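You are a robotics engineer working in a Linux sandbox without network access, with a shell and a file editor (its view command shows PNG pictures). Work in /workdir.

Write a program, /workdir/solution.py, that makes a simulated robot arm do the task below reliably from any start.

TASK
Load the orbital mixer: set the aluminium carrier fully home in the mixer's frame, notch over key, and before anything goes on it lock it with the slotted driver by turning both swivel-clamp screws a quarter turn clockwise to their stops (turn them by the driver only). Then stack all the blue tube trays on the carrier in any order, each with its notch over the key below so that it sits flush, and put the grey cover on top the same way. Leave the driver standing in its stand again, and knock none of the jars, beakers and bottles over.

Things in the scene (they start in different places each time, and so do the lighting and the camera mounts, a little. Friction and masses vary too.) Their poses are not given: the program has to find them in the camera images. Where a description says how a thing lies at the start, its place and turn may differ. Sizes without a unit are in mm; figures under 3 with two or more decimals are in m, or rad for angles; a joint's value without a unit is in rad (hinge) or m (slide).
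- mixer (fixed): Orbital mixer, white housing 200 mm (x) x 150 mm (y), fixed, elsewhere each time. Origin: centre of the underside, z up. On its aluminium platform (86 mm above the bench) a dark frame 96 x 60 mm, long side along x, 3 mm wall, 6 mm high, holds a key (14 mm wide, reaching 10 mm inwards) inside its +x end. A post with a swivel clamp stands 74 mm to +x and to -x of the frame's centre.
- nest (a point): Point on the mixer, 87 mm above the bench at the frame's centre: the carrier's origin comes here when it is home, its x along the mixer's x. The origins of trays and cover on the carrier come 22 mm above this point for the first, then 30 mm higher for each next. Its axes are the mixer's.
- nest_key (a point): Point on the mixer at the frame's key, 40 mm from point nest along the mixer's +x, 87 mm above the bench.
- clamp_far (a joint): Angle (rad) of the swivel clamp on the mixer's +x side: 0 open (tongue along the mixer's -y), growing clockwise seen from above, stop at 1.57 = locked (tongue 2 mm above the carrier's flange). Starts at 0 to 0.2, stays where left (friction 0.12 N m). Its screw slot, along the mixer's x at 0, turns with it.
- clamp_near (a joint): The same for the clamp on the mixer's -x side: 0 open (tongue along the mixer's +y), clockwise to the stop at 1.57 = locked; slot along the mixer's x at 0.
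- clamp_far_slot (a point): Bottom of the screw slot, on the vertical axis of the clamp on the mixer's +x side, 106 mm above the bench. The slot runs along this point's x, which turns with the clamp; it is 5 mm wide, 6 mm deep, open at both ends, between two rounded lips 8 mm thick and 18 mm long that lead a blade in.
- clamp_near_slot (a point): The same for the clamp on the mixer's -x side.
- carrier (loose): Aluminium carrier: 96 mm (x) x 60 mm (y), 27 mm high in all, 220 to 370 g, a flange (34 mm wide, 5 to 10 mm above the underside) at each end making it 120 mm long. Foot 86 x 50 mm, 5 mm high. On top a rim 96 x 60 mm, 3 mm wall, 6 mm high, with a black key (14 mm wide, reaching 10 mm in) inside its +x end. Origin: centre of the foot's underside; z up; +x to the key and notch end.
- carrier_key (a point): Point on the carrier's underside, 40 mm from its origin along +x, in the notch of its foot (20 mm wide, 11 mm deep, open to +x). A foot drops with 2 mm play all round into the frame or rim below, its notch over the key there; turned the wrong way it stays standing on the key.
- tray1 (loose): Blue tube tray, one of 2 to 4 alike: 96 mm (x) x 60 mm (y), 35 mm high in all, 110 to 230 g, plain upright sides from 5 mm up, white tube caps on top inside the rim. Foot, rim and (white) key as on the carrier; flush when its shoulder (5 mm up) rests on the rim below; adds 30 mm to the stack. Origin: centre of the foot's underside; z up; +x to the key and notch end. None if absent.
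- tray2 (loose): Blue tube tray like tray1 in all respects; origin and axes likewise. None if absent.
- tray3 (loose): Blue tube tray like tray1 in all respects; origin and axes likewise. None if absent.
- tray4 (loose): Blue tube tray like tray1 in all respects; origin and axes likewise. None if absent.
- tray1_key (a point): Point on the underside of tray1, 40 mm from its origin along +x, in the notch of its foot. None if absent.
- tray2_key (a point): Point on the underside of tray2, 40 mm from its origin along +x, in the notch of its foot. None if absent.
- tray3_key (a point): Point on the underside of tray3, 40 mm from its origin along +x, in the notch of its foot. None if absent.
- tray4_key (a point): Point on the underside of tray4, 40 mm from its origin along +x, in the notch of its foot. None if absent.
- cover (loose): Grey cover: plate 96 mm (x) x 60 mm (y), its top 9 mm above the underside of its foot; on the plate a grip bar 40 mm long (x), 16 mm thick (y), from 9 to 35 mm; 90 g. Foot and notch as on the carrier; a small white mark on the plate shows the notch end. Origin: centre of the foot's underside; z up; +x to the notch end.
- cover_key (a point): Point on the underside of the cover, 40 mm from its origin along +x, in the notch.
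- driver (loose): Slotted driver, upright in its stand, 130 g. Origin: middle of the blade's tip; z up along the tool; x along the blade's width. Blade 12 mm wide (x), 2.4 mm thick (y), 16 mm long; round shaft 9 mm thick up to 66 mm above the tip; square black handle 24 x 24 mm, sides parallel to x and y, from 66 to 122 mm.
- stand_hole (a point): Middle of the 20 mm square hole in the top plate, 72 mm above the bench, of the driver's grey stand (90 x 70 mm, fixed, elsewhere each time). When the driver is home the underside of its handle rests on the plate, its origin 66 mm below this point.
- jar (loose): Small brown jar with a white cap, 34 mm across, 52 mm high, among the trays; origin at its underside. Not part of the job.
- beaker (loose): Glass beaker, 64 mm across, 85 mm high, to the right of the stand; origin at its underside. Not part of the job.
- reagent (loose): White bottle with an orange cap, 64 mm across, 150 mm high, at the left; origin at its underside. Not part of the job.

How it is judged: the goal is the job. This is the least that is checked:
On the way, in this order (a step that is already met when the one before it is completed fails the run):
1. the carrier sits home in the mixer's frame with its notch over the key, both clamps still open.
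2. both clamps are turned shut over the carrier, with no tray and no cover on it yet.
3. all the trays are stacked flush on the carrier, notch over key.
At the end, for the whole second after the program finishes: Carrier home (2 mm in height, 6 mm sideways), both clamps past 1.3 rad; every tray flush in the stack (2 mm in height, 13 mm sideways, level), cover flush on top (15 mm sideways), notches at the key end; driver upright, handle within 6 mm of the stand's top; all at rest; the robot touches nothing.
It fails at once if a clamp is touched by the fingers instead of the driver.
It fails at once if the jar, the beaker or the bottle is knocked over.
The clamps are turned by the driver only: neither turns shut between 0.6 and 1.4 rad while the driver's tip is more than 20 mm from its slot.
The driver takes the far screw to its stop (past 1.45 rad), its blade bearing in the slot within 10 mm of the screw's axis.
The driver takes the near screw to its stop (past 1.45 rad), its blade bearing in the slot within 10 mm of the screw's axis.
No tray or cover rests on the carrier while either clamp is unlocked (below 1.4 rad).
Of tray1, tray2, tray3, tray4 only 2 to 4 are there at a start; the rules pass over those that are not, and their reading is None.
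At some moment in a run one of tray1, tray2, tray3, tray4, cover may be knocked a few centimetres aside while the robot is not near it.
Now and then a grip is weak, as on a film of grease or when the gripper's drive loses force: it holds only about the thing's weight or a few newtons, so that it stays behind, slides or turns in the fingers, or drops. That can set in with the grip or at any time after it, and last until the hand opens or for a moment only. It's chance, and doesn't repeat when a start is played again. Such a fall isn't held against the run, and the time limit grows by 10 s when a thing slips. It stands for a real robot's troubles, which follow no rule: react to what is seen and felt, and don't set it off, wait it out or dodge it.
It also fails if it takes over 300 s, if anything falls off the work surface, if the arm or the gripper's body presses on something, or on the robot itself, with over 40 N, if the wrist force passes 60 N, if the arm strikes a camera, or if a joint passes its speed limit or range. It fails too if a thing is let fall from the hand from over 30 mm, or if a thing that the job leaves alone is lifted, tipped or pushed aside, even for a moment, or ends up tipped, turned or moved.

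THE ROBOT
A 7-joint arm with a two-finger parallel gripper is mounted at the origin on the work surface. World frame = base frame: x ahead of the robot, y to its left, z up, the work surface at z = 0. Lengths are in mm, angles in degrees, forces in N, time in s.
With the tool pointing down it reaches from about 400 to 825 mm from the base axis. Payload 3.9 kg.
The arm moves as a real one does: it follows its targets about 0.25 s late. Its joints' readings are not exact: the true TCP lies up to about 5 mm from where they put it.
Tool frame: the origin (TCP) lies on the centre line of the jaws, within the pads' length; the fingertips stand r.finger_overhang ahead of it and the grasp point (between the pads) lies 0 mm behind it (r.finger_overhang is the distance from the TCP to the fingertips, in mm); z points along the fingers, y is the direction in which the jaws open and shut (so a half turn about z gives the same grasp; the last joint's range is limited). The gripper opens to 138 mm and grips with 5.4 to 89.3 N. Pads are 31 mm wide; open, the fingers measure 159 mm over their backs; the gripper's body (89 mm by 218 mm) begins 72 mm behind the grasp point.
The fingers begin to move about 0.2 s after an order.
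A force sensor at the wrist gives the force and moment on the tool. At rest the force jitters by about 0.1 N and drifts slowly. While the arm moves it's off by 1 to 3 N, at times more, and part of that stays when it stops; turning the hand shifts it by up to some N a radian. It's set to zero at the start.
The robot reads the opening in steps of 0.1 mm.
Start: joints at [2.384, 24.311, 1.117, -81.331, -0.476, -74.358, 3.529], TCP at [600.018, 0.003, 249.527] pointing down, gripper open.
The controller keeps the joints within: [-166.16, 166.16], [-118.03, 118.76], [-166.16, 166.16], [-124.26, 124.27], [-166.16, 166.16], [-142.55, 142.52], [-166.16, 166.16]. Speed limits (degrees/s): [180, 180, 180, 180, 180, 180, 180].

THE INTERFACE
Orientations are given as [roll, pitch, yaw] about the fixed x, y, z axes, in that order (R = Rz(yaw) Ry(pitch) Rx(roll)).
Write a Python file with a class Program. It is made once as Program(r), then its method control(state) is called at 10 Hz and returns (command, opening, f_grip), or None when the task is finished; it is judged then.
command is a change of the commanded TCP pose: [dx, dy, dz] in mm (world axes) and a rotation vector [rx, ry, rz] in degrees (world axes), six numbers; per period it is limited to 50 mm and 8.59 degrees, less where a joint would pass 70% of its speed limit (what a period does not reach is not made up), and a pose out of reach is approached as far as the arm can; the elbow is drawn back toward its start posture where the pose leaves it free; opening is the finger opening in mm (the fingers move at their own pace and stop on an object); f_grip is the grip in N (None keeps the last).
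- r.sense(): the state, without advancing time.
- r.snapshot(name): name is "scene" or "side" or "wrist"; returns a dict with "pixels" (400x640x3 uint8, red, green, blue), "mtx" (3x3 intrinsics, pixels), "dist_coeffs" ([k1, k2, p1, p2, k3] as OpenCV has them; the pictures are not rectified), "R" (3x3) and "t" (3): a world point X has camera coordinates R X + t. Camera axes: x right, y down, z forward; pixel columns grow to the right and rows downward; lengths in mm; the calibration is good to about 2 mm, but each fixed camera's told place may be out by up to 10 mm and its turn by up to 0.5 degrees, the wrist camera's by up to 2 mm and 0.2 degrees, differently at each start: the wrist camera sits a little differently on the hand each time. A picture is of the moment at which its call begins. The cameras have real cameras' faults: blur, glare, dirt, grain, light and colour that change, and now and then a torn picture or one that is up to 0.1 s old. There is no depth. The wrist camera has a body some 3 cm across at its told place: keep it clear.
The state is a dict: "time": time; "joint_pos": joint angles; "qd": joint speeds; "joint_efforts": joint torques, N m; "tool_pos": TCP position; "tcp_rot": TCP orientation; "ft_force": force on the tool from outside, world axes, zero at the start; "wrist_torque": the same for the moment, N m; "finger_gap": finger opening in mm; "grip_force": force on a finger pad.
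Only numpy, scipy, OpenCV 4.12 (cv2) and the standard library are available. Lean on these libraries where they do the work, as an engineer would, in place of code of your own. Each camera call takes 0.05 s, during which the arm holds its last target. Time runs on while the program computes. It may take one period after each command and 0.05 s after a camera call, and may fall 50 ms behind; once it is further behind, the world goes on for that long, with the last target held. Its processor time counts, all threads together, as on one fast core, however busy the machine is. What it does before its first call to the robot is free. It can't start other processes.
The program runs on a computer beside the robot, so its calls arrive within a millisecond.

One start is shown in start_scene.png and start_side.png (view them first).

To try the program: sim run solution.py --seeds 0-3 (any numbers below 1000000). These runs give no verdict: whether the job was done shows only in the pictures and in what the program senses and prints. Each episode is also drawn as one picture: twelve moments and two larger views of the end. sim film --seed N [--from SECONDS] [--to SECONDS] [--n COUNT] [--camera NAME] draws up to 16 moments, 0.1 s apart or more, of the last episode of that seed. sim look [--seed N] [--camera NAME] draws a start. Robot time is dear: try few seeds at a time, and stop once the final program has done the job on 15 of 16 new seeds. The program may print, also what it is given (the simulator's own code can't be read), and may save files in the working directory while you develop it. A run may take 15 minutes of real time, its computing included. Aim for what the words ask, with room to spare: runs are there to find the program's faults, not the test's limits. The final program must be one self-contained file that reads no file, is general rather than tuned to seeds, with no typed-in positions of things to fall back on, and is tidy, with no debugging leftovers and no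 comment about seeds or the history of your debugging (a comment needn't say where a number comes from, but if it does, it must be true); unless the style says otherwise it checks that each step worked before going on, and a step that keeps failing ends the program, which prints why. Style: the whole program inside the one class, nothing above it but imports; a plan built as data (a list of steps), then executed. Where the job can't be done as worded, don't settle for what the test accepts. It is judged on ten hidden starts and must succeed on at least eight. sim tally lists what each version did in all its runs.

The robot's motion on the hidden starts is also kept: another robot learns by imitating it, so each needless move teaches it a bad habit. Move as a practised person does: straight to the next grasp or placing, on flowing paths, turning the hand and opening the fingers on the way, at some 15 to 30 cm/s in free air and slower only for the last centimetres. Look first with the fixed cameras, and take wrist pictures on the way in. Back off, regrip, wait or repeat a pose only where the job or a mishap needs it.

```bash
cd /workdir; ls -la; sim --help; nproc; python3 -c "import numpy, scipy, cv2; print(numpy.__version__, scipy.__version__, cv2.__version__)"; pip list 2>/dev/null
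```

View /workdir/start_scene.png

View /workdir/start_side.png

```text
total 604
drwxr-xr-x  3 agent agent   4096 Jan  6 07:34 .
drwxr-xr-x 23 root  root    4096 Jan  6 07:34 ..
drwxr-xr-x  2 agent agent   4096 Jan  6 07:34 pics
-rw-r--r--  1 agent agent 342150 Jan  1  1970 start_scene.png
-rw-r--r--  1 agent agent 258432 Jan  1  1970 start_side.png
usage: sim [-h] {run,look,film,tally} ...

positional arguments:
  {run,look,film,tally}

options:
  -h, --help            show this help message and exit
4
2.3.5 1.16.1 4.12.0
```

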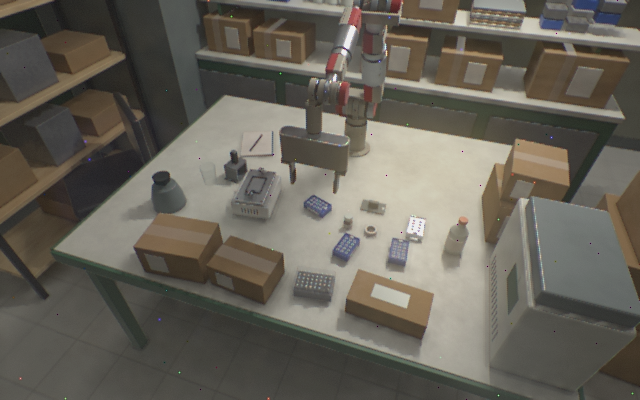

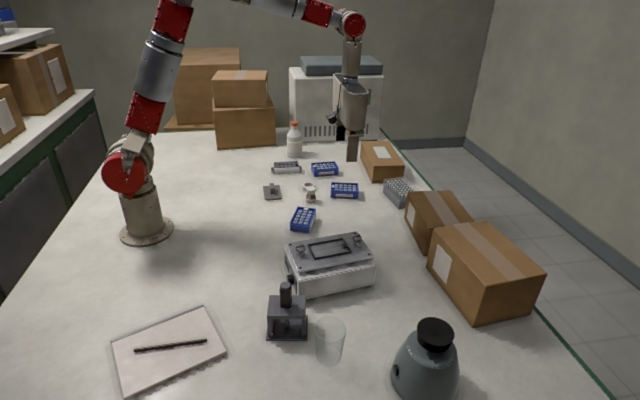

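```bash
cd /workdir; for c in run look film tally; do sim $c --help; done; ls pics; sim tally; which python3; python3 -c "import matplotlib" ; python3 -c "import PIL"
```

```bash
cd /workdir; for s in 0 1 2; do sim look --seed $s; done; sim look --seed 0 --camera wrist; ls pics
```

```text
usage: sim run [-h] [--seeds SEEDS] [--film] program

positional arguments:
  program

options:
  -h, --help     show this help message and exit
  --seeds SEEDS
  --film
usage: sim look [-h] [--seed SEED] [--camera CAMERA]

options:
  -h, --help       show this help message and exit
  --seed SEED
  --camera CAMERA
usage: sim film [-h] [--seed SEED] [--from START] [--to STOP] [--n N]
                [--camera CAMERA]

options:
  -h, --help       show this help message and exit
  --seed SEED
  --from START
  --to STOP
  --n N
  --camera CAMERA
usage: sim tally [-h] [program]

positional arguments:
  program

options:
  -h, --help  show this help message and exit
no runs yet
/bin/python3
Traceback (most recent call last):
  File "<string>", line 1, in <module>
    import matplotlib
ModuleNotFoundError: No module named 'matplotlib'
```

```text
picture: /workdir/pics/look_1.png
picture: /workdir/pics/look_2.png
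picture: /workdir/pics/look_3.png
picture: /workdir/pics/look_4.png
look_1.png
look_2.png
look_3.png
look_4.png
```

View /workdir/pics/look_1.png

View /workdir/pics/look_2.png

View /workdir/pics/look_4.png

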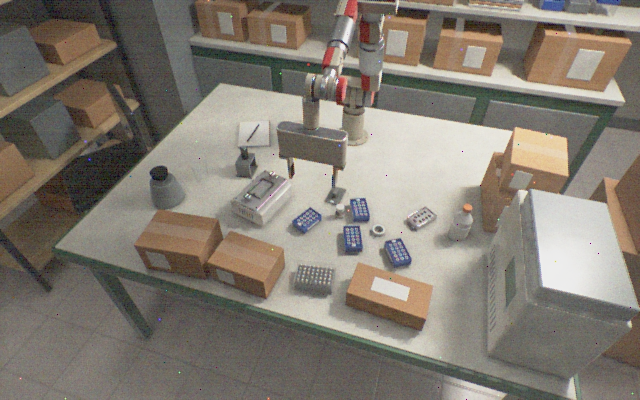

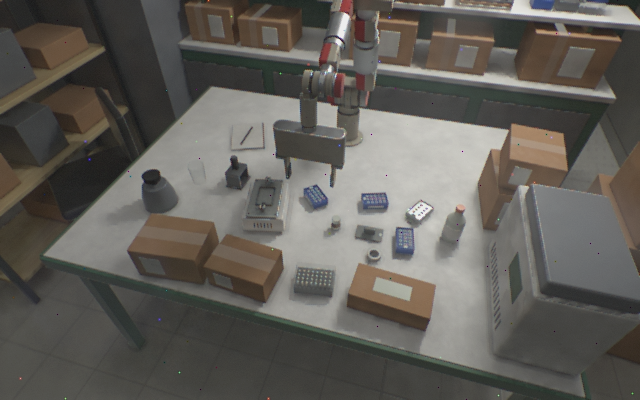

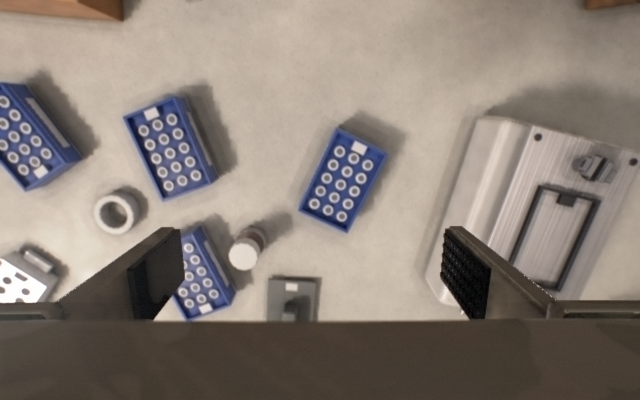

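```bash
cd /workdir; mkdir -p data dev; cat > dev/probe0.py <<'E'
import numpy as np, pickle, os, time
class Program:
    def __init__(s, r):
        s.r=r
        print([a for a in dir(r) if not a.startswith('_')], r.finger_overhang)
        st=r.sense(); print(st)
        d={'state':st}
        for n in ('scene','side','wrist'):
            d[n]=[r.snapshot(n) for _ in range(3)]
            x=d[n][0]
            print(n,{k:np.round(v,4).tolist() for k,v in x.items() if k!='pixels'}, -np.array(x['R']).T@np.array(x['t']))
        i=0
        while os.path.exists(f'/workdir/data/s{i}.pkl'): i+=1
        pickle.dump(d,open(f'/workdir/data/s{i}.pkl','wb')); print('saved',i, os.getcwd())
    def control(s,st): return None
E
time sim run dev/probe0.py --seeds 0; ls data pics
```

```text
seed 0: ran (1.75 s)
  peaks (forces smoothed over 0.04 s; joint_speed as a share of its limit): {'wrist_N': 0.58, 'joint_speed': 0.01}
  printed:
    ['PlanningError', 'finger_overhang', 'sense', 'snapshot'] 11.0
    {'time': 0.0, 'joint_pos': array([  2.36195552,  24.85150256,   1.492756  , -81.38859825,
            -0.30119262, -74.17890852,   3.77171007]), 'qd': array([-0.05773878, -0.6515628 , -0.120841  ,  0.42892133, -0.05788356,
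            1.09559051, -0.05629986]), 'joint_efforts': array([-6.35118815e-03, -2.81557530e+01, -1.69047207e+00,  2.04434872e+01,
           -9.22421085e-01, -1.49000603e-01,  1.58618331e-02]), 'tool_pos': array([601.0139942 ,   4.3541482 , 243.11026651]), 'tcp_rot': array([-1.79689639e+02,  4.32229167e-01,  3.14056599e-02]), 'ft_force': array([0., 0., 0.]), 'wrist_torque': array([-0.00369827, -0.00239218, -0.00556279]), 'grip_force': 0.0, 'finger_gap': 137.64000000000001}
    scene {'mtx': [[382.6111, 0.0, 319.5], [0.0, 382.6111, 199.5], [0.0, 0.0, 1.0]], 'dist_coeffs': [-0.0, 0.0, 0.0, 0.0, 0.0], 'R': [[-0.2935, 0.9559, 0.0101], [0.6706, 0.2133, -0.7105], [-0.6813, -0.2018, -0.7036]], 't': [145.1476, -292.057, 1842.1744]} [1493.58031631  295.21884763 1087.21451038]
    side {'mtx': [[391.42, 0.0, 319.06], [0.0, 390.97, 198.53], [0.0, 0.0, 1.0]], 'dist_coeffs': [-0.0547, 0.0615, 0.0004, 0.0008, -0.0205], 'R': [[0.9792, -0.2027, 0.0052], [-0.0914, -0.4639, -0.8812], [0.181, 0.8624, -0.4728]], 't': [-533.8555, 122.1599, 1156.2119]} [  324.63232    -1048.65174009   657.03420732]
    wrist {'mtx': [[360.6333, 0.0, 319.5], [0.0, 364.6444, 199.5], [0.0, 0.0, 1.0]], 'dist_coeffs': [-0.0766, 0.06, 0.0, 0.0, 0.0], 'R': [[0.0005, -1.0, -0.0062], [-0.9674, -0.0021, 0.2533], [-0.2533, 0.0059, -0.9674]], 't': [0.2082, 550.0992, 569.0679]} [676.29413223  -2.00857572 411.18092712]
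    saved 0 /workdir
1 run
data:
s0.pkl

pics:
look_1.png
look_2.png
look_3.png
look_4.png

real	0m4.288s
user	0m0.017s
sys	0m0.008s
```

```bash
cd /workdir; sim run dev/probe0.py --seeds 1-15 | grep -E "saved|seed" | tr '\n' ' '; cat > dev/a.py <<'E'
import pickle,numpy as np,cv2
from scipy.spatial.transform import Rotation as Ro
np.set_printoptions(precision=2,suppress=True,linewidth=200)
for i in range(16):
    d=pickle.load(open(f'data/s{i}.pkl','rb')); st=d['state']
    Rt=Ro.from_euler('xyz',st['tcp_rot'],degrees=True).as_matrix()
    w=d['wrist'][0]; C=-w['R'].T@w['t']
    print(i,st['tool_pos'],st['tcp_rot'],Rt.T@(C-st['tool_pos']),Ro.from_matrix(Rt.T@w['R'].T).as_euler('xyz',degrees=True),np.diag(w['mtx'])[:2],w['dist_coeffs'][:2],[(-d[n][0]['R'].T@d[n][0]['t']) for n in('scene','side')])
E
python3 dev/a.py
```

```text
seed 1: ran (1.75 s)     saved 2 /workdir seed 2: ran (1.75 s)     saved 1 /workdir seed 3: ran (1.75 s)     saved 3 /workdir seed 4: ran (1.75 s)     saved 4 /workdir seed 5: ran (1.75 s)     saved 5 /workdir seed 6: ran (1.75 s)     saved 6 /workdir seed 7: ran (1.75 s)     saved 7 /workdir seed 8: ran (1.75 s)     saved 8 /workdir seed 9: ran (1.75 s)     saved 9 /workdir seed 10: ran (1.75 s)     saved 10 /workdir seed 11: ran (1.75 s)     saved 11 /workdir seed 12: ran (1.75 s)     saved 12 /workdir seed 13: ran (1.75 s)     saved 13 /workdir seed 14: ran (1.75 s)     saved 14 /workdir seed 15: ran (1.75 s)     saved 15 /workdir 0 [601.01   4.35 243.11] [-179.69    0.43    0.03] [  74.01    5.49 -168.67] [-14.24  -0.05  90.  ] [360.63 364.64] [-0.08  0.06] [array([1493.58,  295.22, 1087.21]), array([  324.63, -1048.65,   657.03])]
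1 [601.02   4.36 243.11] [-179.69    0.43    0.03] [  74.01    5.49 -168.66] [-14.24  -0.05  90.  ] [360.63 364.64] [-0.08  0.06] [array([1511.61,  304.6 , 1069.02]), array([  321.69, -1028.34,   694.4 ])]
2 [601.01   4.35 243.11] [-179.69    0.43    0.03] [  74.01    5.49 -168.67] [-14.24  -0.05  90.  ] [360.63 364.64] [-0.08  0.06] [array([1498.1 ,  274.97, 1045.01]), array([  324.31, -1034.74,   671.93])]
3 [601.01   4.35 243.11] [-179.69    0.43    0.03] [  74.01    5.49 -168.67] [-14.24  -0.05  90.  ] [360.63 364.64] [-0.08  0.06] [array([1512.13,  290.06, 1070.58]), array([  304.09, -1020.96,   659.62])]
4 [601.02   4.35 243.11] [-179.69    0.43    0.03] [  74.      5.49 -168.67] [-14.24  -0.05  90.  ] [360.63 364.64] [-0.08  0.06] [array([1509.28,  313.93, 1073.65]), array([  339.76, -1063.26,   686.59])]
5 [601.01   4.35 243.11] [-179.69    0.43    0.03] [  74.01    5.49 -168.66] [-14.24  -0.05  90.  ] [360.63 364.64] [-0.08  0.06] [array([1501.82,  285.54, 1071.42]), array([  305.14, -1038.44,   679.6 ])]
6 [601.02   4.35 243.11] [-179.69    0.43    0.03] [  74.01    5.49 -168.66] [-14.24  -0.05  90.  ] [360.63 364.64] [-0.08  0.06] [array([1496.18,  292.79, 1079.19]), array([  323.14, -1044.34,   673.45])]
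7 [601.01   4.35 243.11] [-179.69    0.43    0.03] [  74.01    5.49 -168.67] [-14.24  -0.05  90.  ] [360.63 364.64] [-0.08  0.06] [array([1486.76,  281.34, 1045.66]), array([  305.21, -1050.68,   679.91])]
8 [601.02   4.35 243.11] [-179.69    0.43    0.03] [  74.01    5.49 -168.66] [-14.24  -0.05  90.  ] [360.63 364.64] [-0.08  0.06] [array([1529.19,  296.83, 1045.18]), array([  338.12, -1049.21,   698.44])]
9 [601.02   4.36 243.11] [-179.69    0.43    0.03] [  74.01    5.49 -168.66] [-14.24  -0.05  90.  ] [360.63 364.64] [-0.08  0.06] [array([1498.68,  304.42, 1058.03]), array([  337.  , -1030.84,   678.37])]
10 [601.01   4.35 243.11] [-179.69    0.43    0.03] [  74.01    5.49 -168.67] [-14.24  -0.05  90.  ] [360.63 364.64] [-0.08  0.06] [array([1496.68,  303.75, 1070.26]), array([  341.37, -1026.36,   698.69])]
11 [601.01   4.35 243.11] [-179.69    0.43    0.03] [  74.01    5.49 -168.66] [-14.24  -0.05  90.  ] [360.63 364.64] [-0.08  0.06] [array([1487.59,  312.71, 1069.2 ]), array([  332.8 , -1051.12,   703.95])]
12 [601.01   4.35 243.11] [-179.69    0.43    0.03] [  74.01    5.49 -168.67] [-14.24  -0.05  90.  ] [360.63 364.64] [-0.08  0.06] [array([1499.36,  304.29, 1079.  ]), array([  306.24, -1027.47,   692.57])]
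13 [601.02   4.36 243.11] [-179.69    0.43    0.03] [  74.01    5.49 -168.66] [-14.24  -0.05  90.  ] [360.63 364.64] [-0.08  0.06] [array([1515.83,  299.41, 1074.44]), array([  311.15, -1042.13,   691.3 ])]
14 [601.01   4.35 243.11] [-179.69    0.43    0.03] [  74.01    5.49 -168.67] [-14.24  -0.05  90.  ] [360.63 364.64] [-0.08  0.06] [array([1511.2 ,  288.19, 1064.04]), array([  315.31, -1051.61,   675.57])]
15 [601.02   4.35 243.11] [-179.69    0.43    0.03] [  74.01    5.49 -168.67] [-14.24  -0.05  90.  ] [360.63 364.64] [-0.08  0.06] [array([1494.21,  271.19, 1054.42]), array([  319.13, -1034.84,   688.07])]
```

```bash
cd /workdir; cat > dev/b.py <<'E'
import pickle,numpy as np,cv2
def ortho(c,z,x0=300,x1=900,y0=-550,y1=550,s=0.6):
    xs=np.arange(x1,x0,-1/s); ys=np.arange(y1,y0,-1/s)
    X,Y=np.meshgrid(xs,ys,indexing='ij')
    P=np.stack([X,Y,0*X+z],-1).reshape(-1,3)
    uv,_=cv2.projectPoints(P,cv2.Rodrigues(c['R'])[0],c['t'],c['mtx'],np.array(c['dist_coeffs']))
    uv=uv.reshape(X.shape+(2,)).astype(np.float32)
    return cv2.remap(c['pixels'],uv[...,0],uv[...,1],cv2.INTER_CUBIC)
for k in range(4):
  rows=[]
  for i in range(4*k,4*k+4):
    d=pickle.load(open(f'data/s{i}.pkl','rb'))
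    rows.append(np.hstack([ortho(d['scene'][0],25),ortho(d['side'][0],25),cv2.resize(d['wrist'][0]['pixels'],(576,360))]))
  cv2.imwrite(f'pics/o{k}.png',np.vstack(rows)[...,::-1])
E
python3 dev/b.py
```

View /workdir/pics/o0.png

View /workdir/pics/o1.png

View /workdir/pics/o2.png

View /workdir/pics/o3.png

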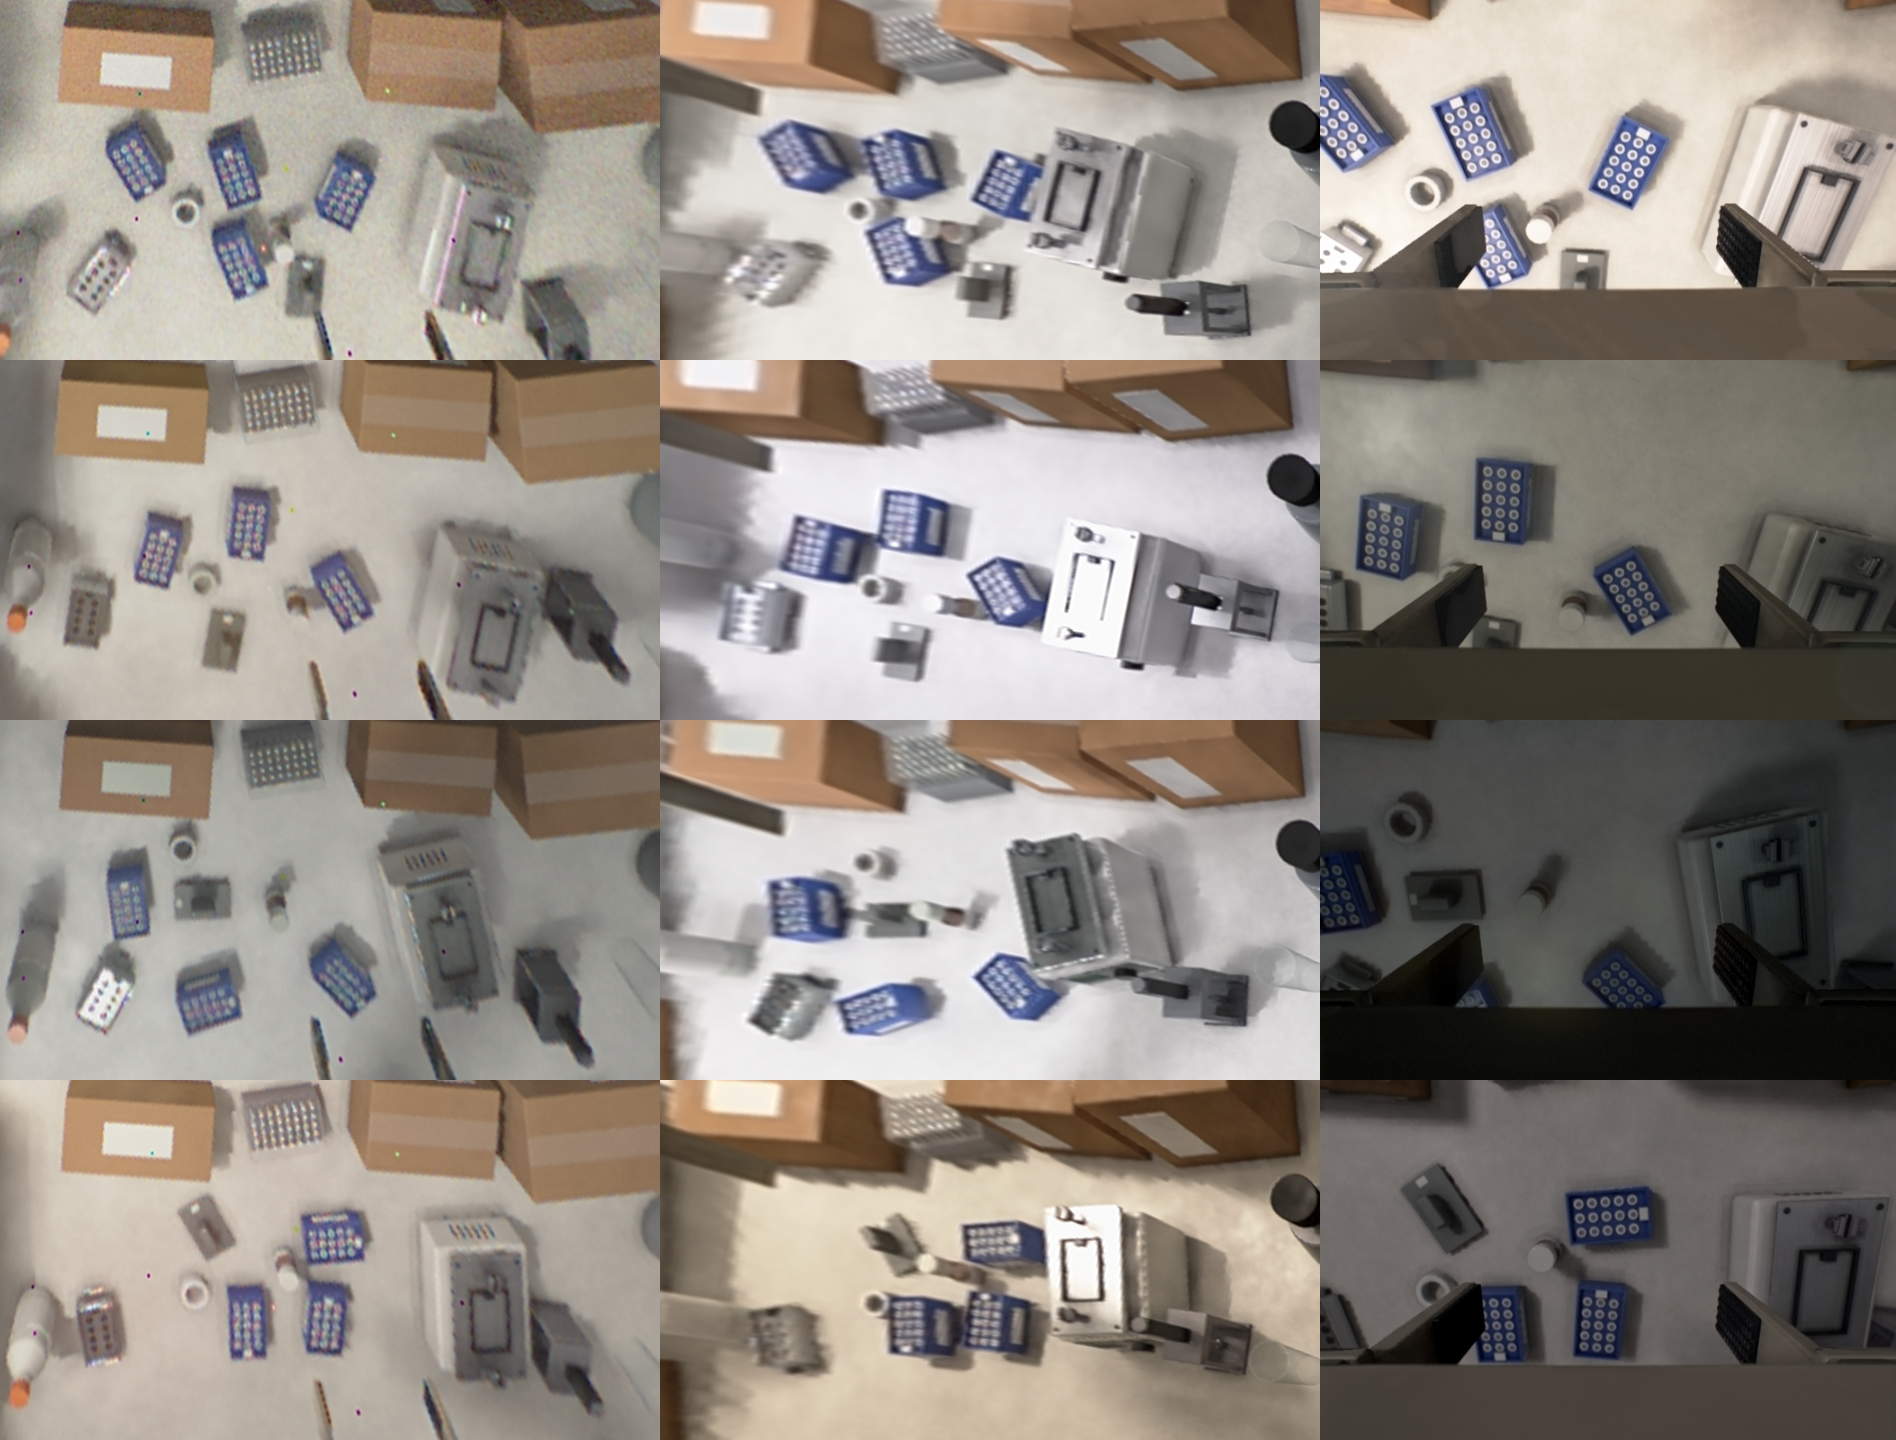

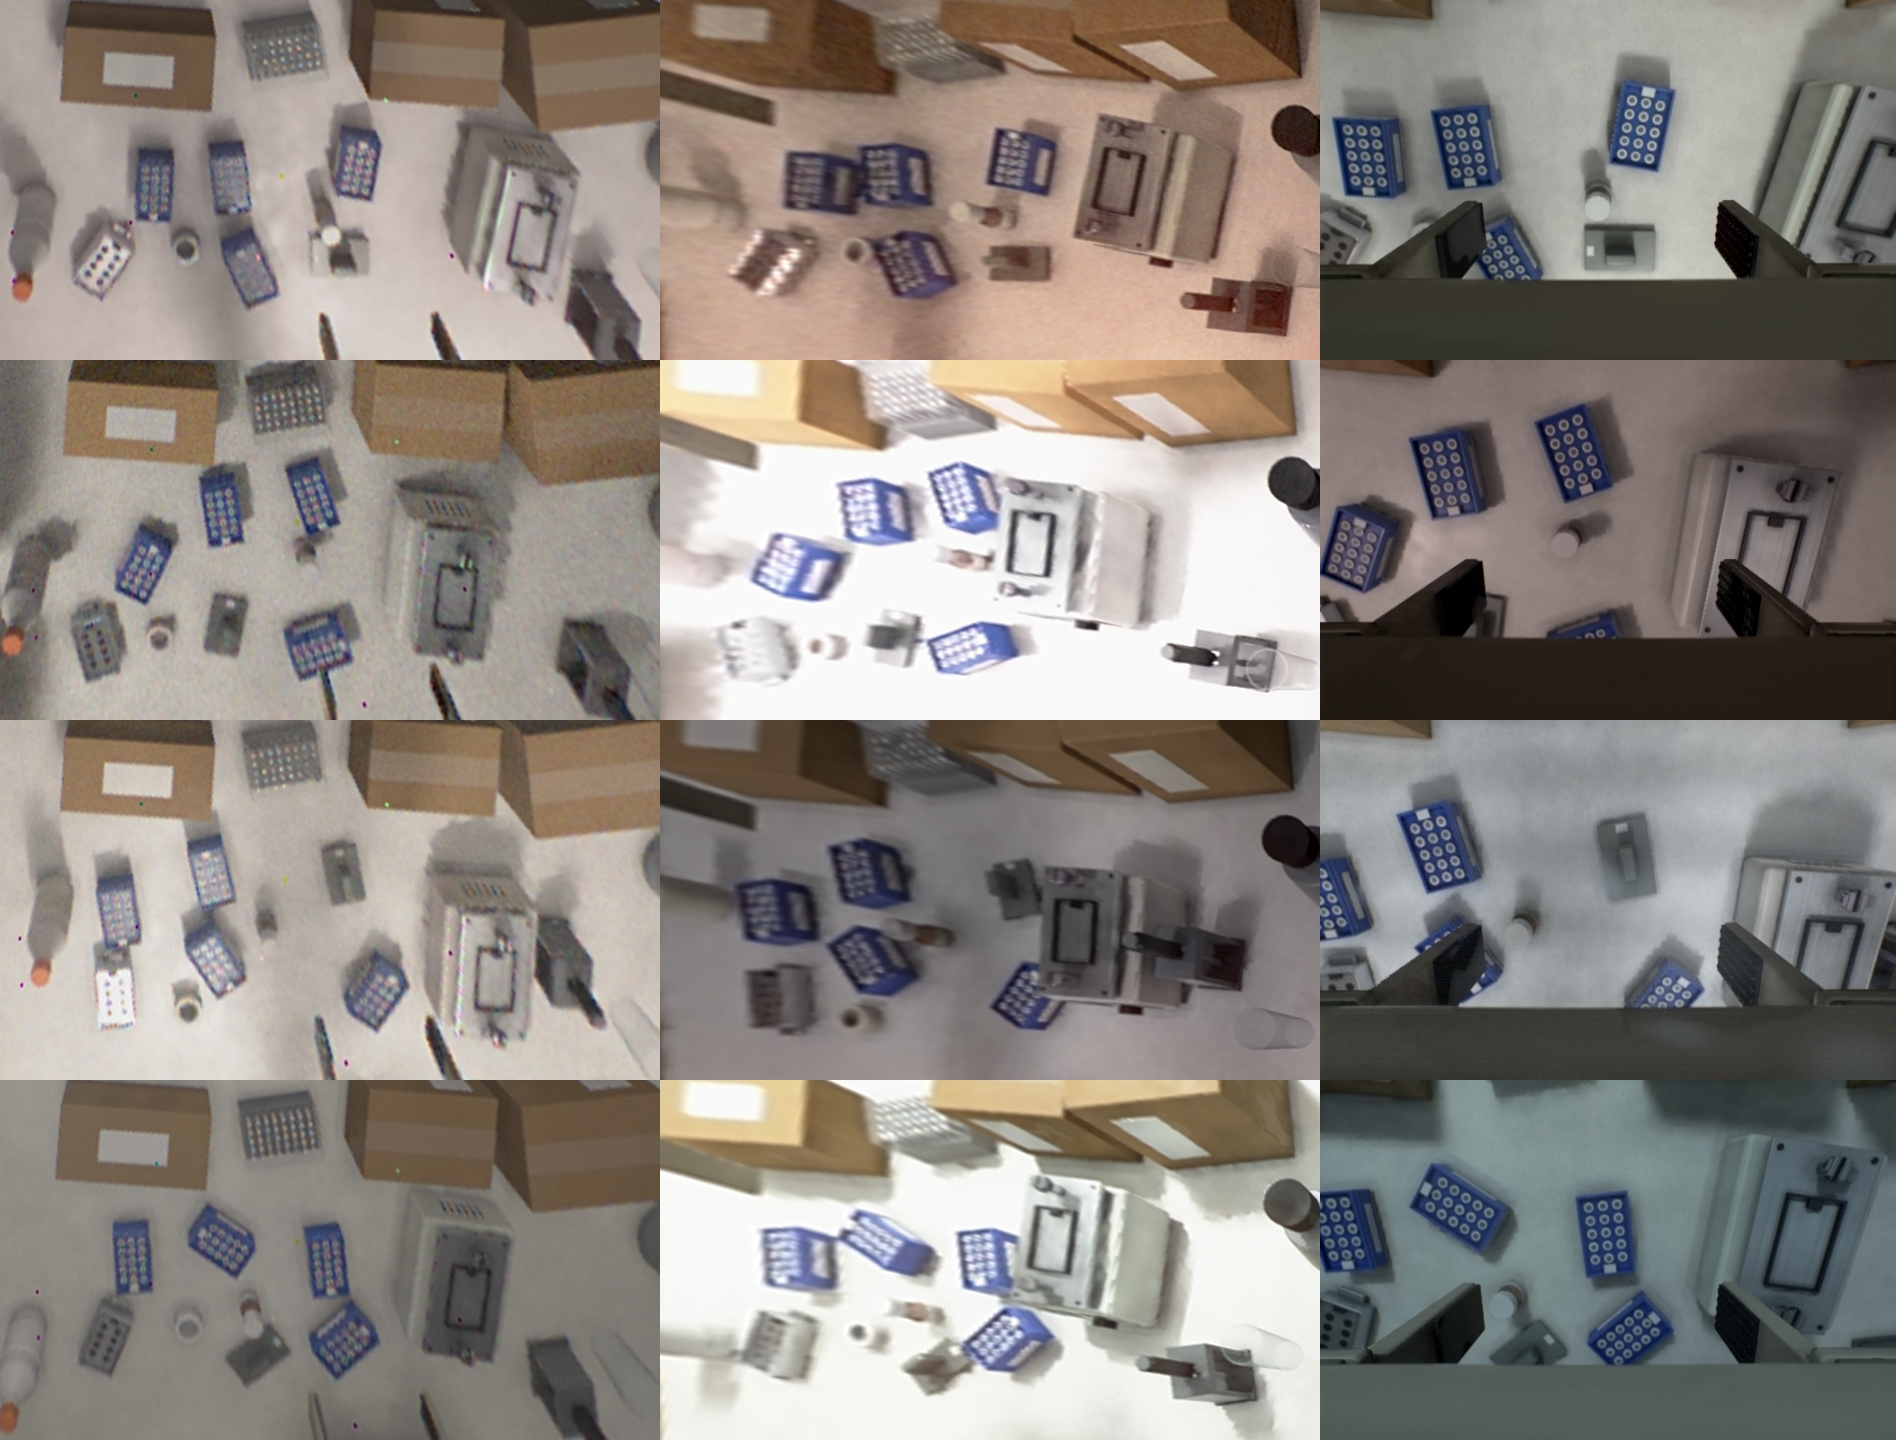

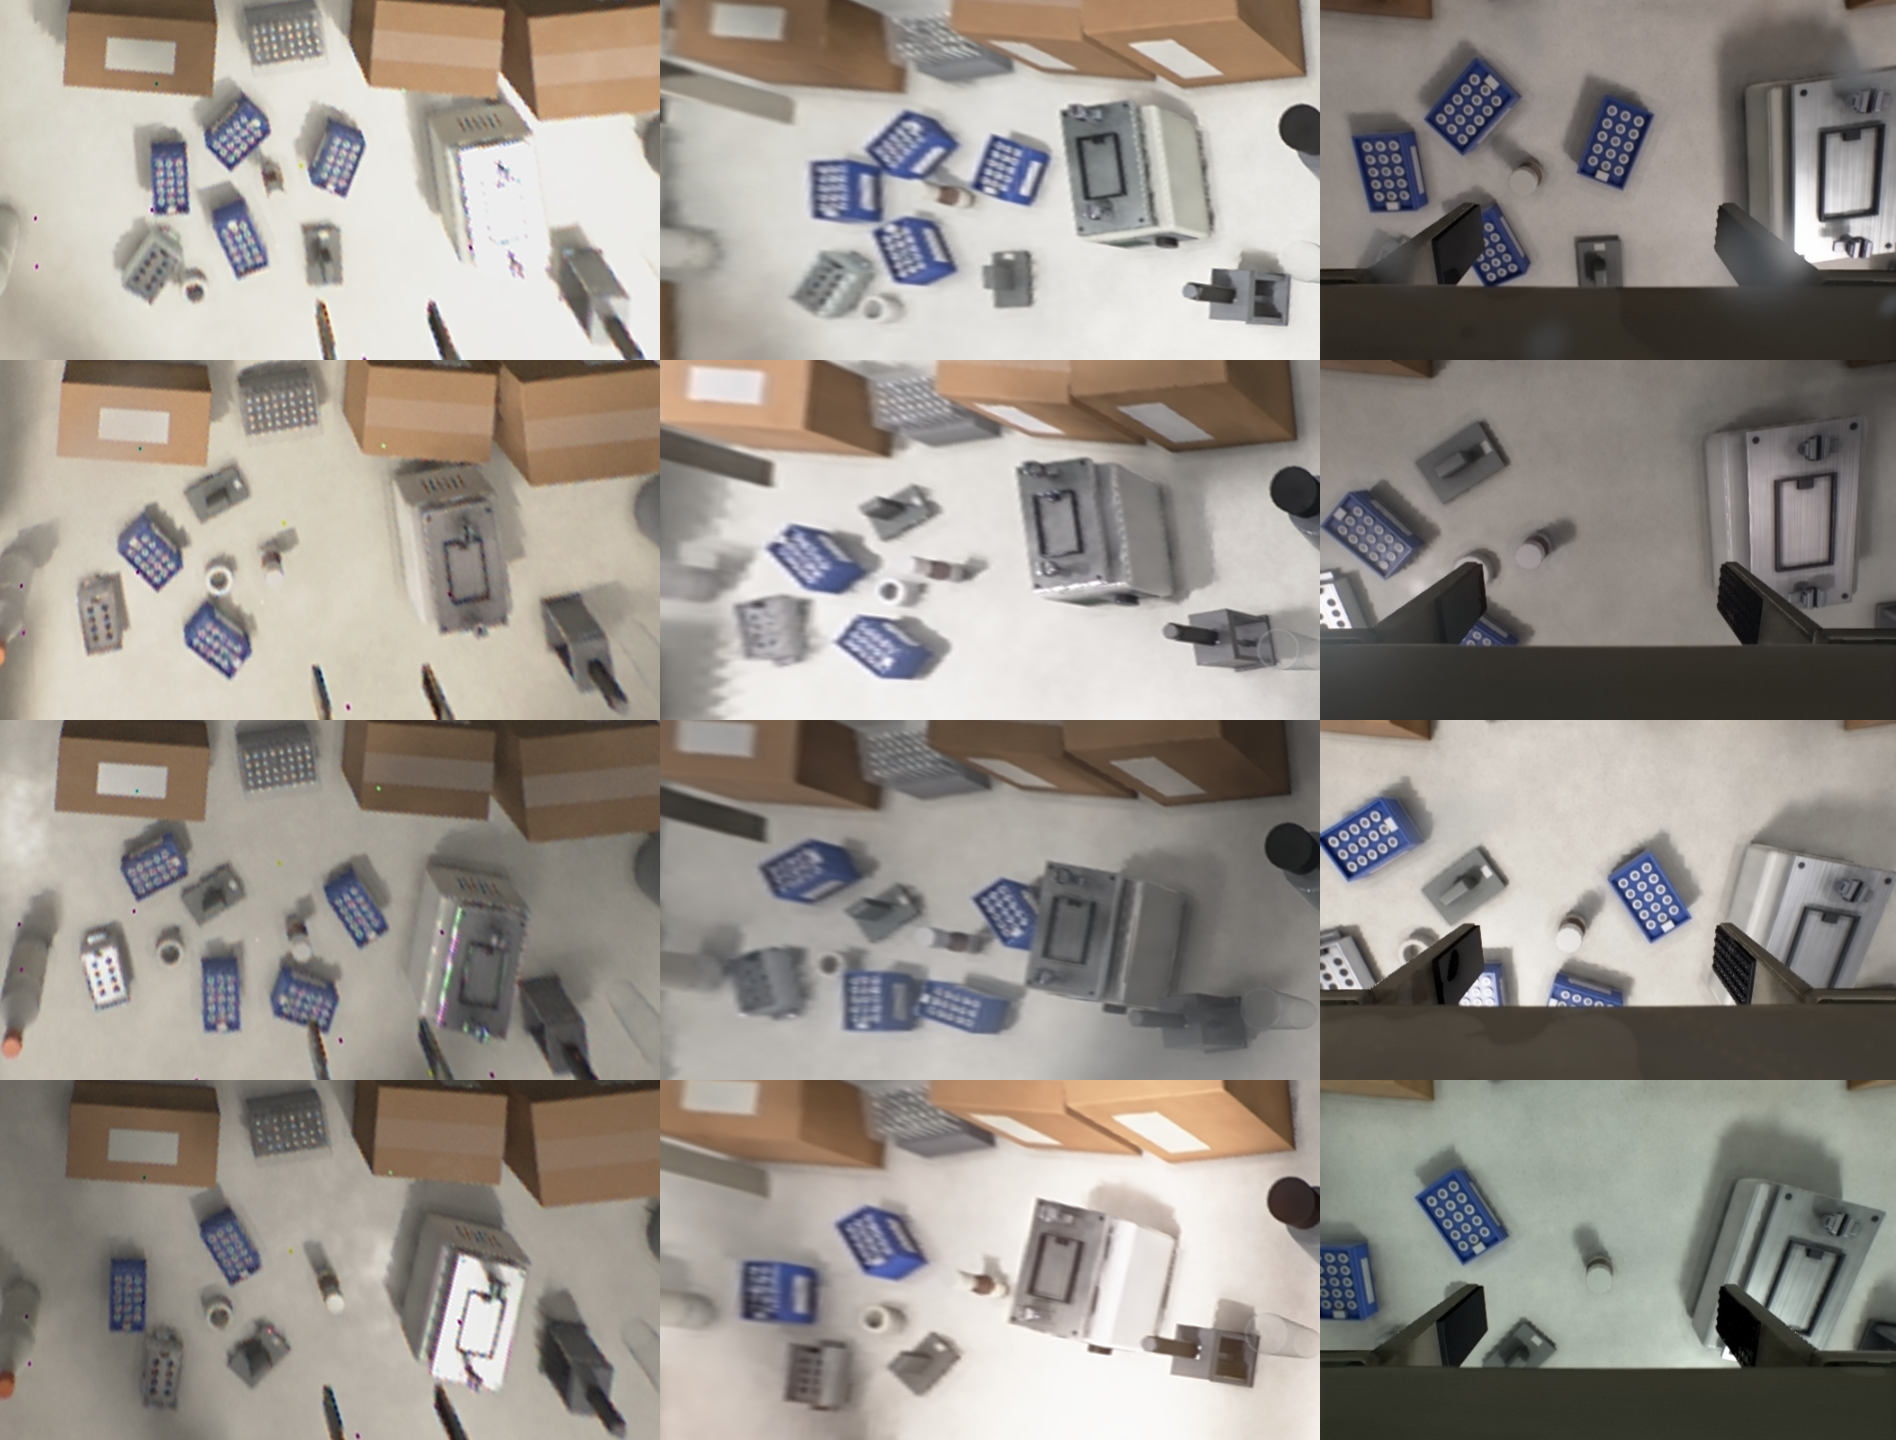

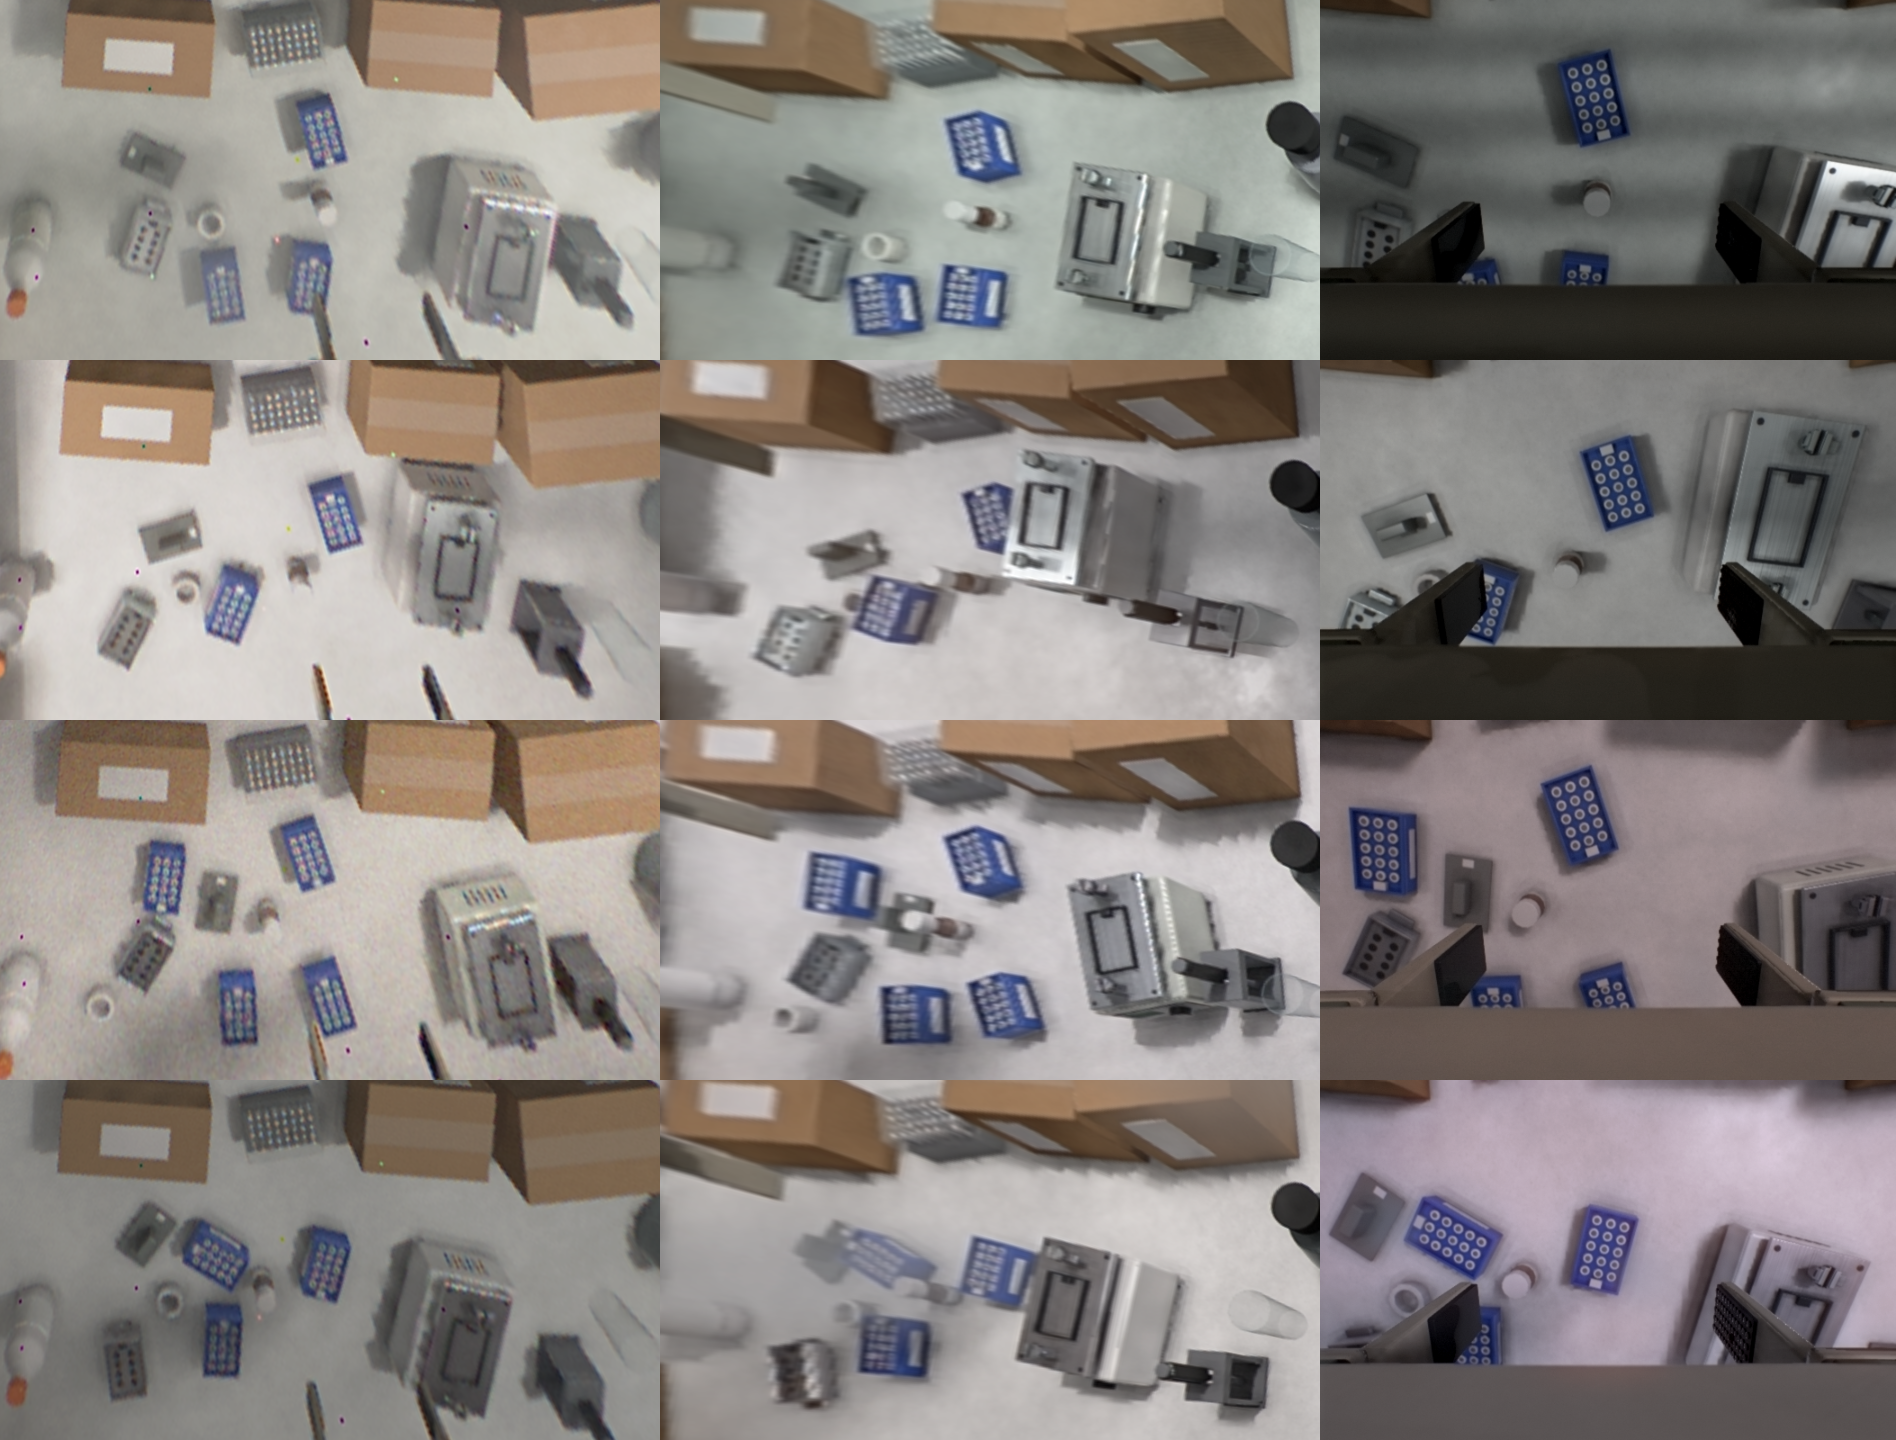

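```bash
cd /workdir; cat > dev/probe1.py <<'E'
import numpy as np, pickle, os
from scipy.spatial.transform import Rotation as Ro
class Program:
    def __init__(s, r):
        s.r=r; s.p=np.array([600.018,0.003,249.527]); s.yaw=0.; s.log=[]; s.pics=[]; s.op=138; s.g=s.run()
    def snap(s,tag,n='wrist'):
        st=s.r.sense(); c=s.r.snapshot(n); s.pics.append((tag,n,st,c,s.p.copy(),s.yaw))
    def go(s,p,yaw,tag=None,mid=False):
        p0,y0=s.p.copy(),s.yaw; p=np.array(p,float)
        n=int(max(np.linalg.norm(p-p0)/18,abs(yaw-y0)/5,5))
        for i in range(1,n+1):
            u=i/n; u=u*u*(3-2*u); q=p0+(p-p0)*u; y=y0+(yaw-y0)*u
            c=np.r_[q-s.p,0,0,y-s.yaw]; s.p=q; s.yaw=y
            yield c
            if mid and i%3==0: s.snap('mv')
        for i in range(7): yield np.zeros(6)
        if tag: s.snap(tag); st=s.r.sense(); print(tag,p,yaw,st['tool_pos'].round(1),st['tcp_rot'].round(2),st['joint_pos'].round(1),st['ft_force'].round(1),st['wrist_torque'].round(2))
    def run(s):
        yield from s.go(s.p,0,'start')
        yield from s.go([570,-30,150],0,'tray')
        yield from s.go([570,-30,70],0,'tray')
        yield from s.go([430,45,150],0,'cover')
        yield from s.go([420,45,70],0,'cover')
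        yield from s.go([420,200,200],0)
        yield from s.go([430,360,200],0,'carrier')
        yield from s.go([440,375,110],-30,'carrier')
        yield from s.go([440,330,220],0)
        yield from s.go([530,-230,240],0,'mixer',True)
        yield from s.go([540,-230,150],-15,'mixer')
        yield from s.go([610,-245,150],-15,'mixer')
        yield from s.go([470,-210,150],-15,'mixer')
        yield from s.go([554,-210,200],75,'mixer')
        yield from s.go([574,-230,200],135,'mixer')
        yield from s.go([554,-250,200],-90,'mixer')
        yield from s.go([574,-230,200],-170,'mixer')
        yield from s.go([574,-230,200],-200,'mixer')
        yield from s.go([430,-380,260],-30,'stand')
        yield from s.go([430,-380,170],0,'stand')
        yield from s.go([330,-380,170],0,'stand')
        yield from s.go([440,-300,170],-90,'stand')
        pickle.dump((s.log,s.pics),open('/workdir/data/p1.pkl','wb'))
    def control(s,st):
        s.log.append((st,s.p.copy(),s.yaw))
        c=next(s.g,None)
        return None if c is None else (c,s.op,None)
E
sim run dev/probe1.py --seeds 0; cat > dev/c.py <<'E'
import pickle,numpy as np,cv2
log,pics=pickle.load(open('data/p1.pkl','rb'))
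P=[p for p in pics if p[0]!='mv'][1:]
ims=[p[3]['pixels'][...,::-1] for p in P]
while len(ims)%9: ims.append(ims[0]*0)
for k in range(len(ims)//9):
    cv2.imwrite(f'pics/c{k}.png',np.vstack([np.hstack(ims[9*k+3*j:9*k+3*j+3]) for j in range(3)]))
E
python3 dev/c.py; ls pics
```

```text
seed 0: ran (45.2 s)
  peaks (forces smoothed over 0.04 s; joint_speed as a share of its limit): {'wrist_N': 3.27, 'joint_speed': 0.45}
  printed:
    start [6.00018e+02 3.00000e-03 2.49527e+02] 0 [601.4   4.4 243.4] [-1.7969e+02  3.9000e-01  3.0000e-02] [  2.4  24.9   1.5 -81.3  -0.3 -74.2   3.8] [-0.1 -0.1 -0.5] [-0.01 -0.   -0.  ]
    tray [570. -30. 150.] 0 [570.1 -30.6 150.4] [ 1.7999e+02 -2.0000e-02 -6.0000e-02] [  0.7  25.9  -0.7 -94.1   0.3 -59.9  -0. ] [-0.1 -0.1 -0.5] [-0.01  0.01 -0.01]
    tray [570. -30.  70.] 0 [570.1 -30.   70.3] [-1.8e+02 -2.0e-02  0.0e+00] [  1.   31.2  -1.  -98.8   0.6 -49.9  -0.3] [-0.3  0.  -0.5] [-0.    0.04  0.  ]
    cover [430.  45. 150.] 0 [430.1  44.6 149.8] [ 1.7998e+02  2.0000e-02 -2.0000e-02] [  13.2   12.7   -3.4 -114.     0.9  -53.3    9.4] [-0.3 -0.1 -0.7] [0.   0.02 0.01]
    cover [420.  45.  70.] 0 [420.2  45.   70.3] [-1.8e+02 -3.0e-02  1.0e-02] [  14.2   19.    -4.4 -120.4    2.2  -40.7    8.3] [-0.   0.3 -0.2] [ 0.01  0.01 -0.  ]
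    carrier [430. 360. 200.] 0 [430.2 360.  200.1] [ 1.7993e+02 -8.0000e-02  1.0000e-01] [ 41.4  21.8   2.7 -92.5  -1.2 -65.7  44.3] [-0.   0.  -0.2] [0.   0.01 0.01]
    carrier [440. 375. 110.] -30 [440.3 375.1 110.6] [-1.7994e+02 -2.0000e-02 -3.0110e+01] [ 46.2  29.5  -3.6 -95.    2.1 -55.5  72. ] [ 0.8 -0.4 -0.8] [-0.01 -0.01  0.  ]
    mixer [ 530. -230.  240.] 0 [ 530.9 -230.1  239. ] [-1.7998e+02  8.0000e-02  4.0000e-02] [-15.5  23.7  -6.8 -84.5   2.9 -72.1 -22.7] [ 0.1  0.2 -0.2] [0.   0.01 0.02]
    mixer [ 540. -230.  150.] -15 [ 540.  -230.   150.4] [-1.7998e+02 -2.0000e-02 -1.5050e+01] [-15.2  28.6  -6.8 -90.4   3.7 -61.2  -8. ] [ 0.6 -0.4 -0.6] [-0.01 -0.   -0.01]
    mixer [ 610. -245.  150.] -15 [ 609.8 -245.   149.7] [-1.8e+02  1.0e-02 -1.5e+01] [-17.7  35.   -2.3 -78.9   1.4 -66.1  -5.1] [ 0.6  0.1 -0.5] [-0.    0.    0.01]
    mixer [ 470. -210.  150.] -15 [ 470.1 -209.9  150.1] [ 1.7999e+02  1.0000e-02 -1.4970e+01] [ -16.9   21.1   -4.6 -102.1    1.9  -56.9   -7.3] [ 0.6 -0.1 -0.5] [ 0.01  0.01 -0.  ]
    mixer [ 554. -210.  200.] 75 [ 553.9 -210.   199.9] [-1.7999e+02  2.0000e-02  7.5030e+01] [-24.7  24.2  10.3 -88.8  -4.5 -67.4 -88.6] [-3.  -1.5 -0.2] [-0.04  0.12  0.02]
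    mixer [ 574. -230.  200.] 135 [ 574.4 -228.1  200. ] [-1.7995e+02 -3.0000e-02  1.3517e+02] [ -27.9   26.6   13.9  -85.    -6.6  -69.2 -148.2] [-2.6 -3.9 -0.4] [-0.11  0.1   0.03]
    mixer [ 554. -250.  200.] -90 [ 554.2 -250.   200.1] [-179.97   -0.    -90.02] [-10.4  30.6 -17.1 -81.3   9.2 -69.4  61.6] [ 1.9 -2.9 -0.1] [-0.11 -0.03 -0.02]
    mixer [ 574. -230.  200.] -170 [ 575.1 -230.4  199.6] [-1.7996e+02 -2.0000e-02 -1.6996e+02] [ -7.8  32.1 -17.8 -79.1   9.9 -70.3 143.6] [-0.2 -4.8 -0.5] [-0.17  0.07  0.01]
    mixer [ 574. -230.  200.] -200 [ 573.  -231.6  200.1] [ 1.7998e+02 -2.0000e-02  1.5987e+02] [  0.6  37.  -34.2 -76.6  20.8 -72.6 165.8] [-1.9 -4.6 -0.2] [-0.15  0.1   0.01]
    stand [ 430. -380.  260.] -30 [ 430.7 -379.6  260.2] [ 1.7997e+02 -3.0000e-02 -2.9850e+01] [-41.2  20.6   4.4 -85.2  -1.6 -74.2  -6.8] [ 1.3 -0.3 -0.7] [-0.03 -0.01 -0.01]
    stand [ 430. -380.  170.] 0 [ 429.6 -380.   170.2] [1.7997e+02 6.0000e-02 5.0000e-02] [-42.7  24.1   6.3 -93.5  -3.  -62.5 -35.6] [-0.5 -0.  -0.6] [0.02 0.04 0.01]
    stand [ 330. -380.  170.] 0 [ 329.7 -382.4  169.9] [179.84  -0.18  -0.19] [ -46.4   17.8    1.1 -103.3   -0.4  -58.7  -45. ] [ 0.2  0.2 -0.9] [-0.01  0.01 -0.01]
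    stand [ 440. -300.  170.] -90 [ 439.7 -300.   169.7] [ 1.7995e+02  3.0000e-02 -9.0070e+01] [-23.4  22.6  -9.9 -97.1   4.4 -60.7  55.3] [ 1.7 -2.8 -0.4] [-0.11 -0.05 -0.02]
seed 0 drawn, picture: /workdir/pics/film_17_0.png
1 run
c0.png
c1.png
c2.png
film_17_0.png
look_1.png
look_2.png
look_3.png
look_4.png
o0.png
o1.png
o2.png
o3.png
```

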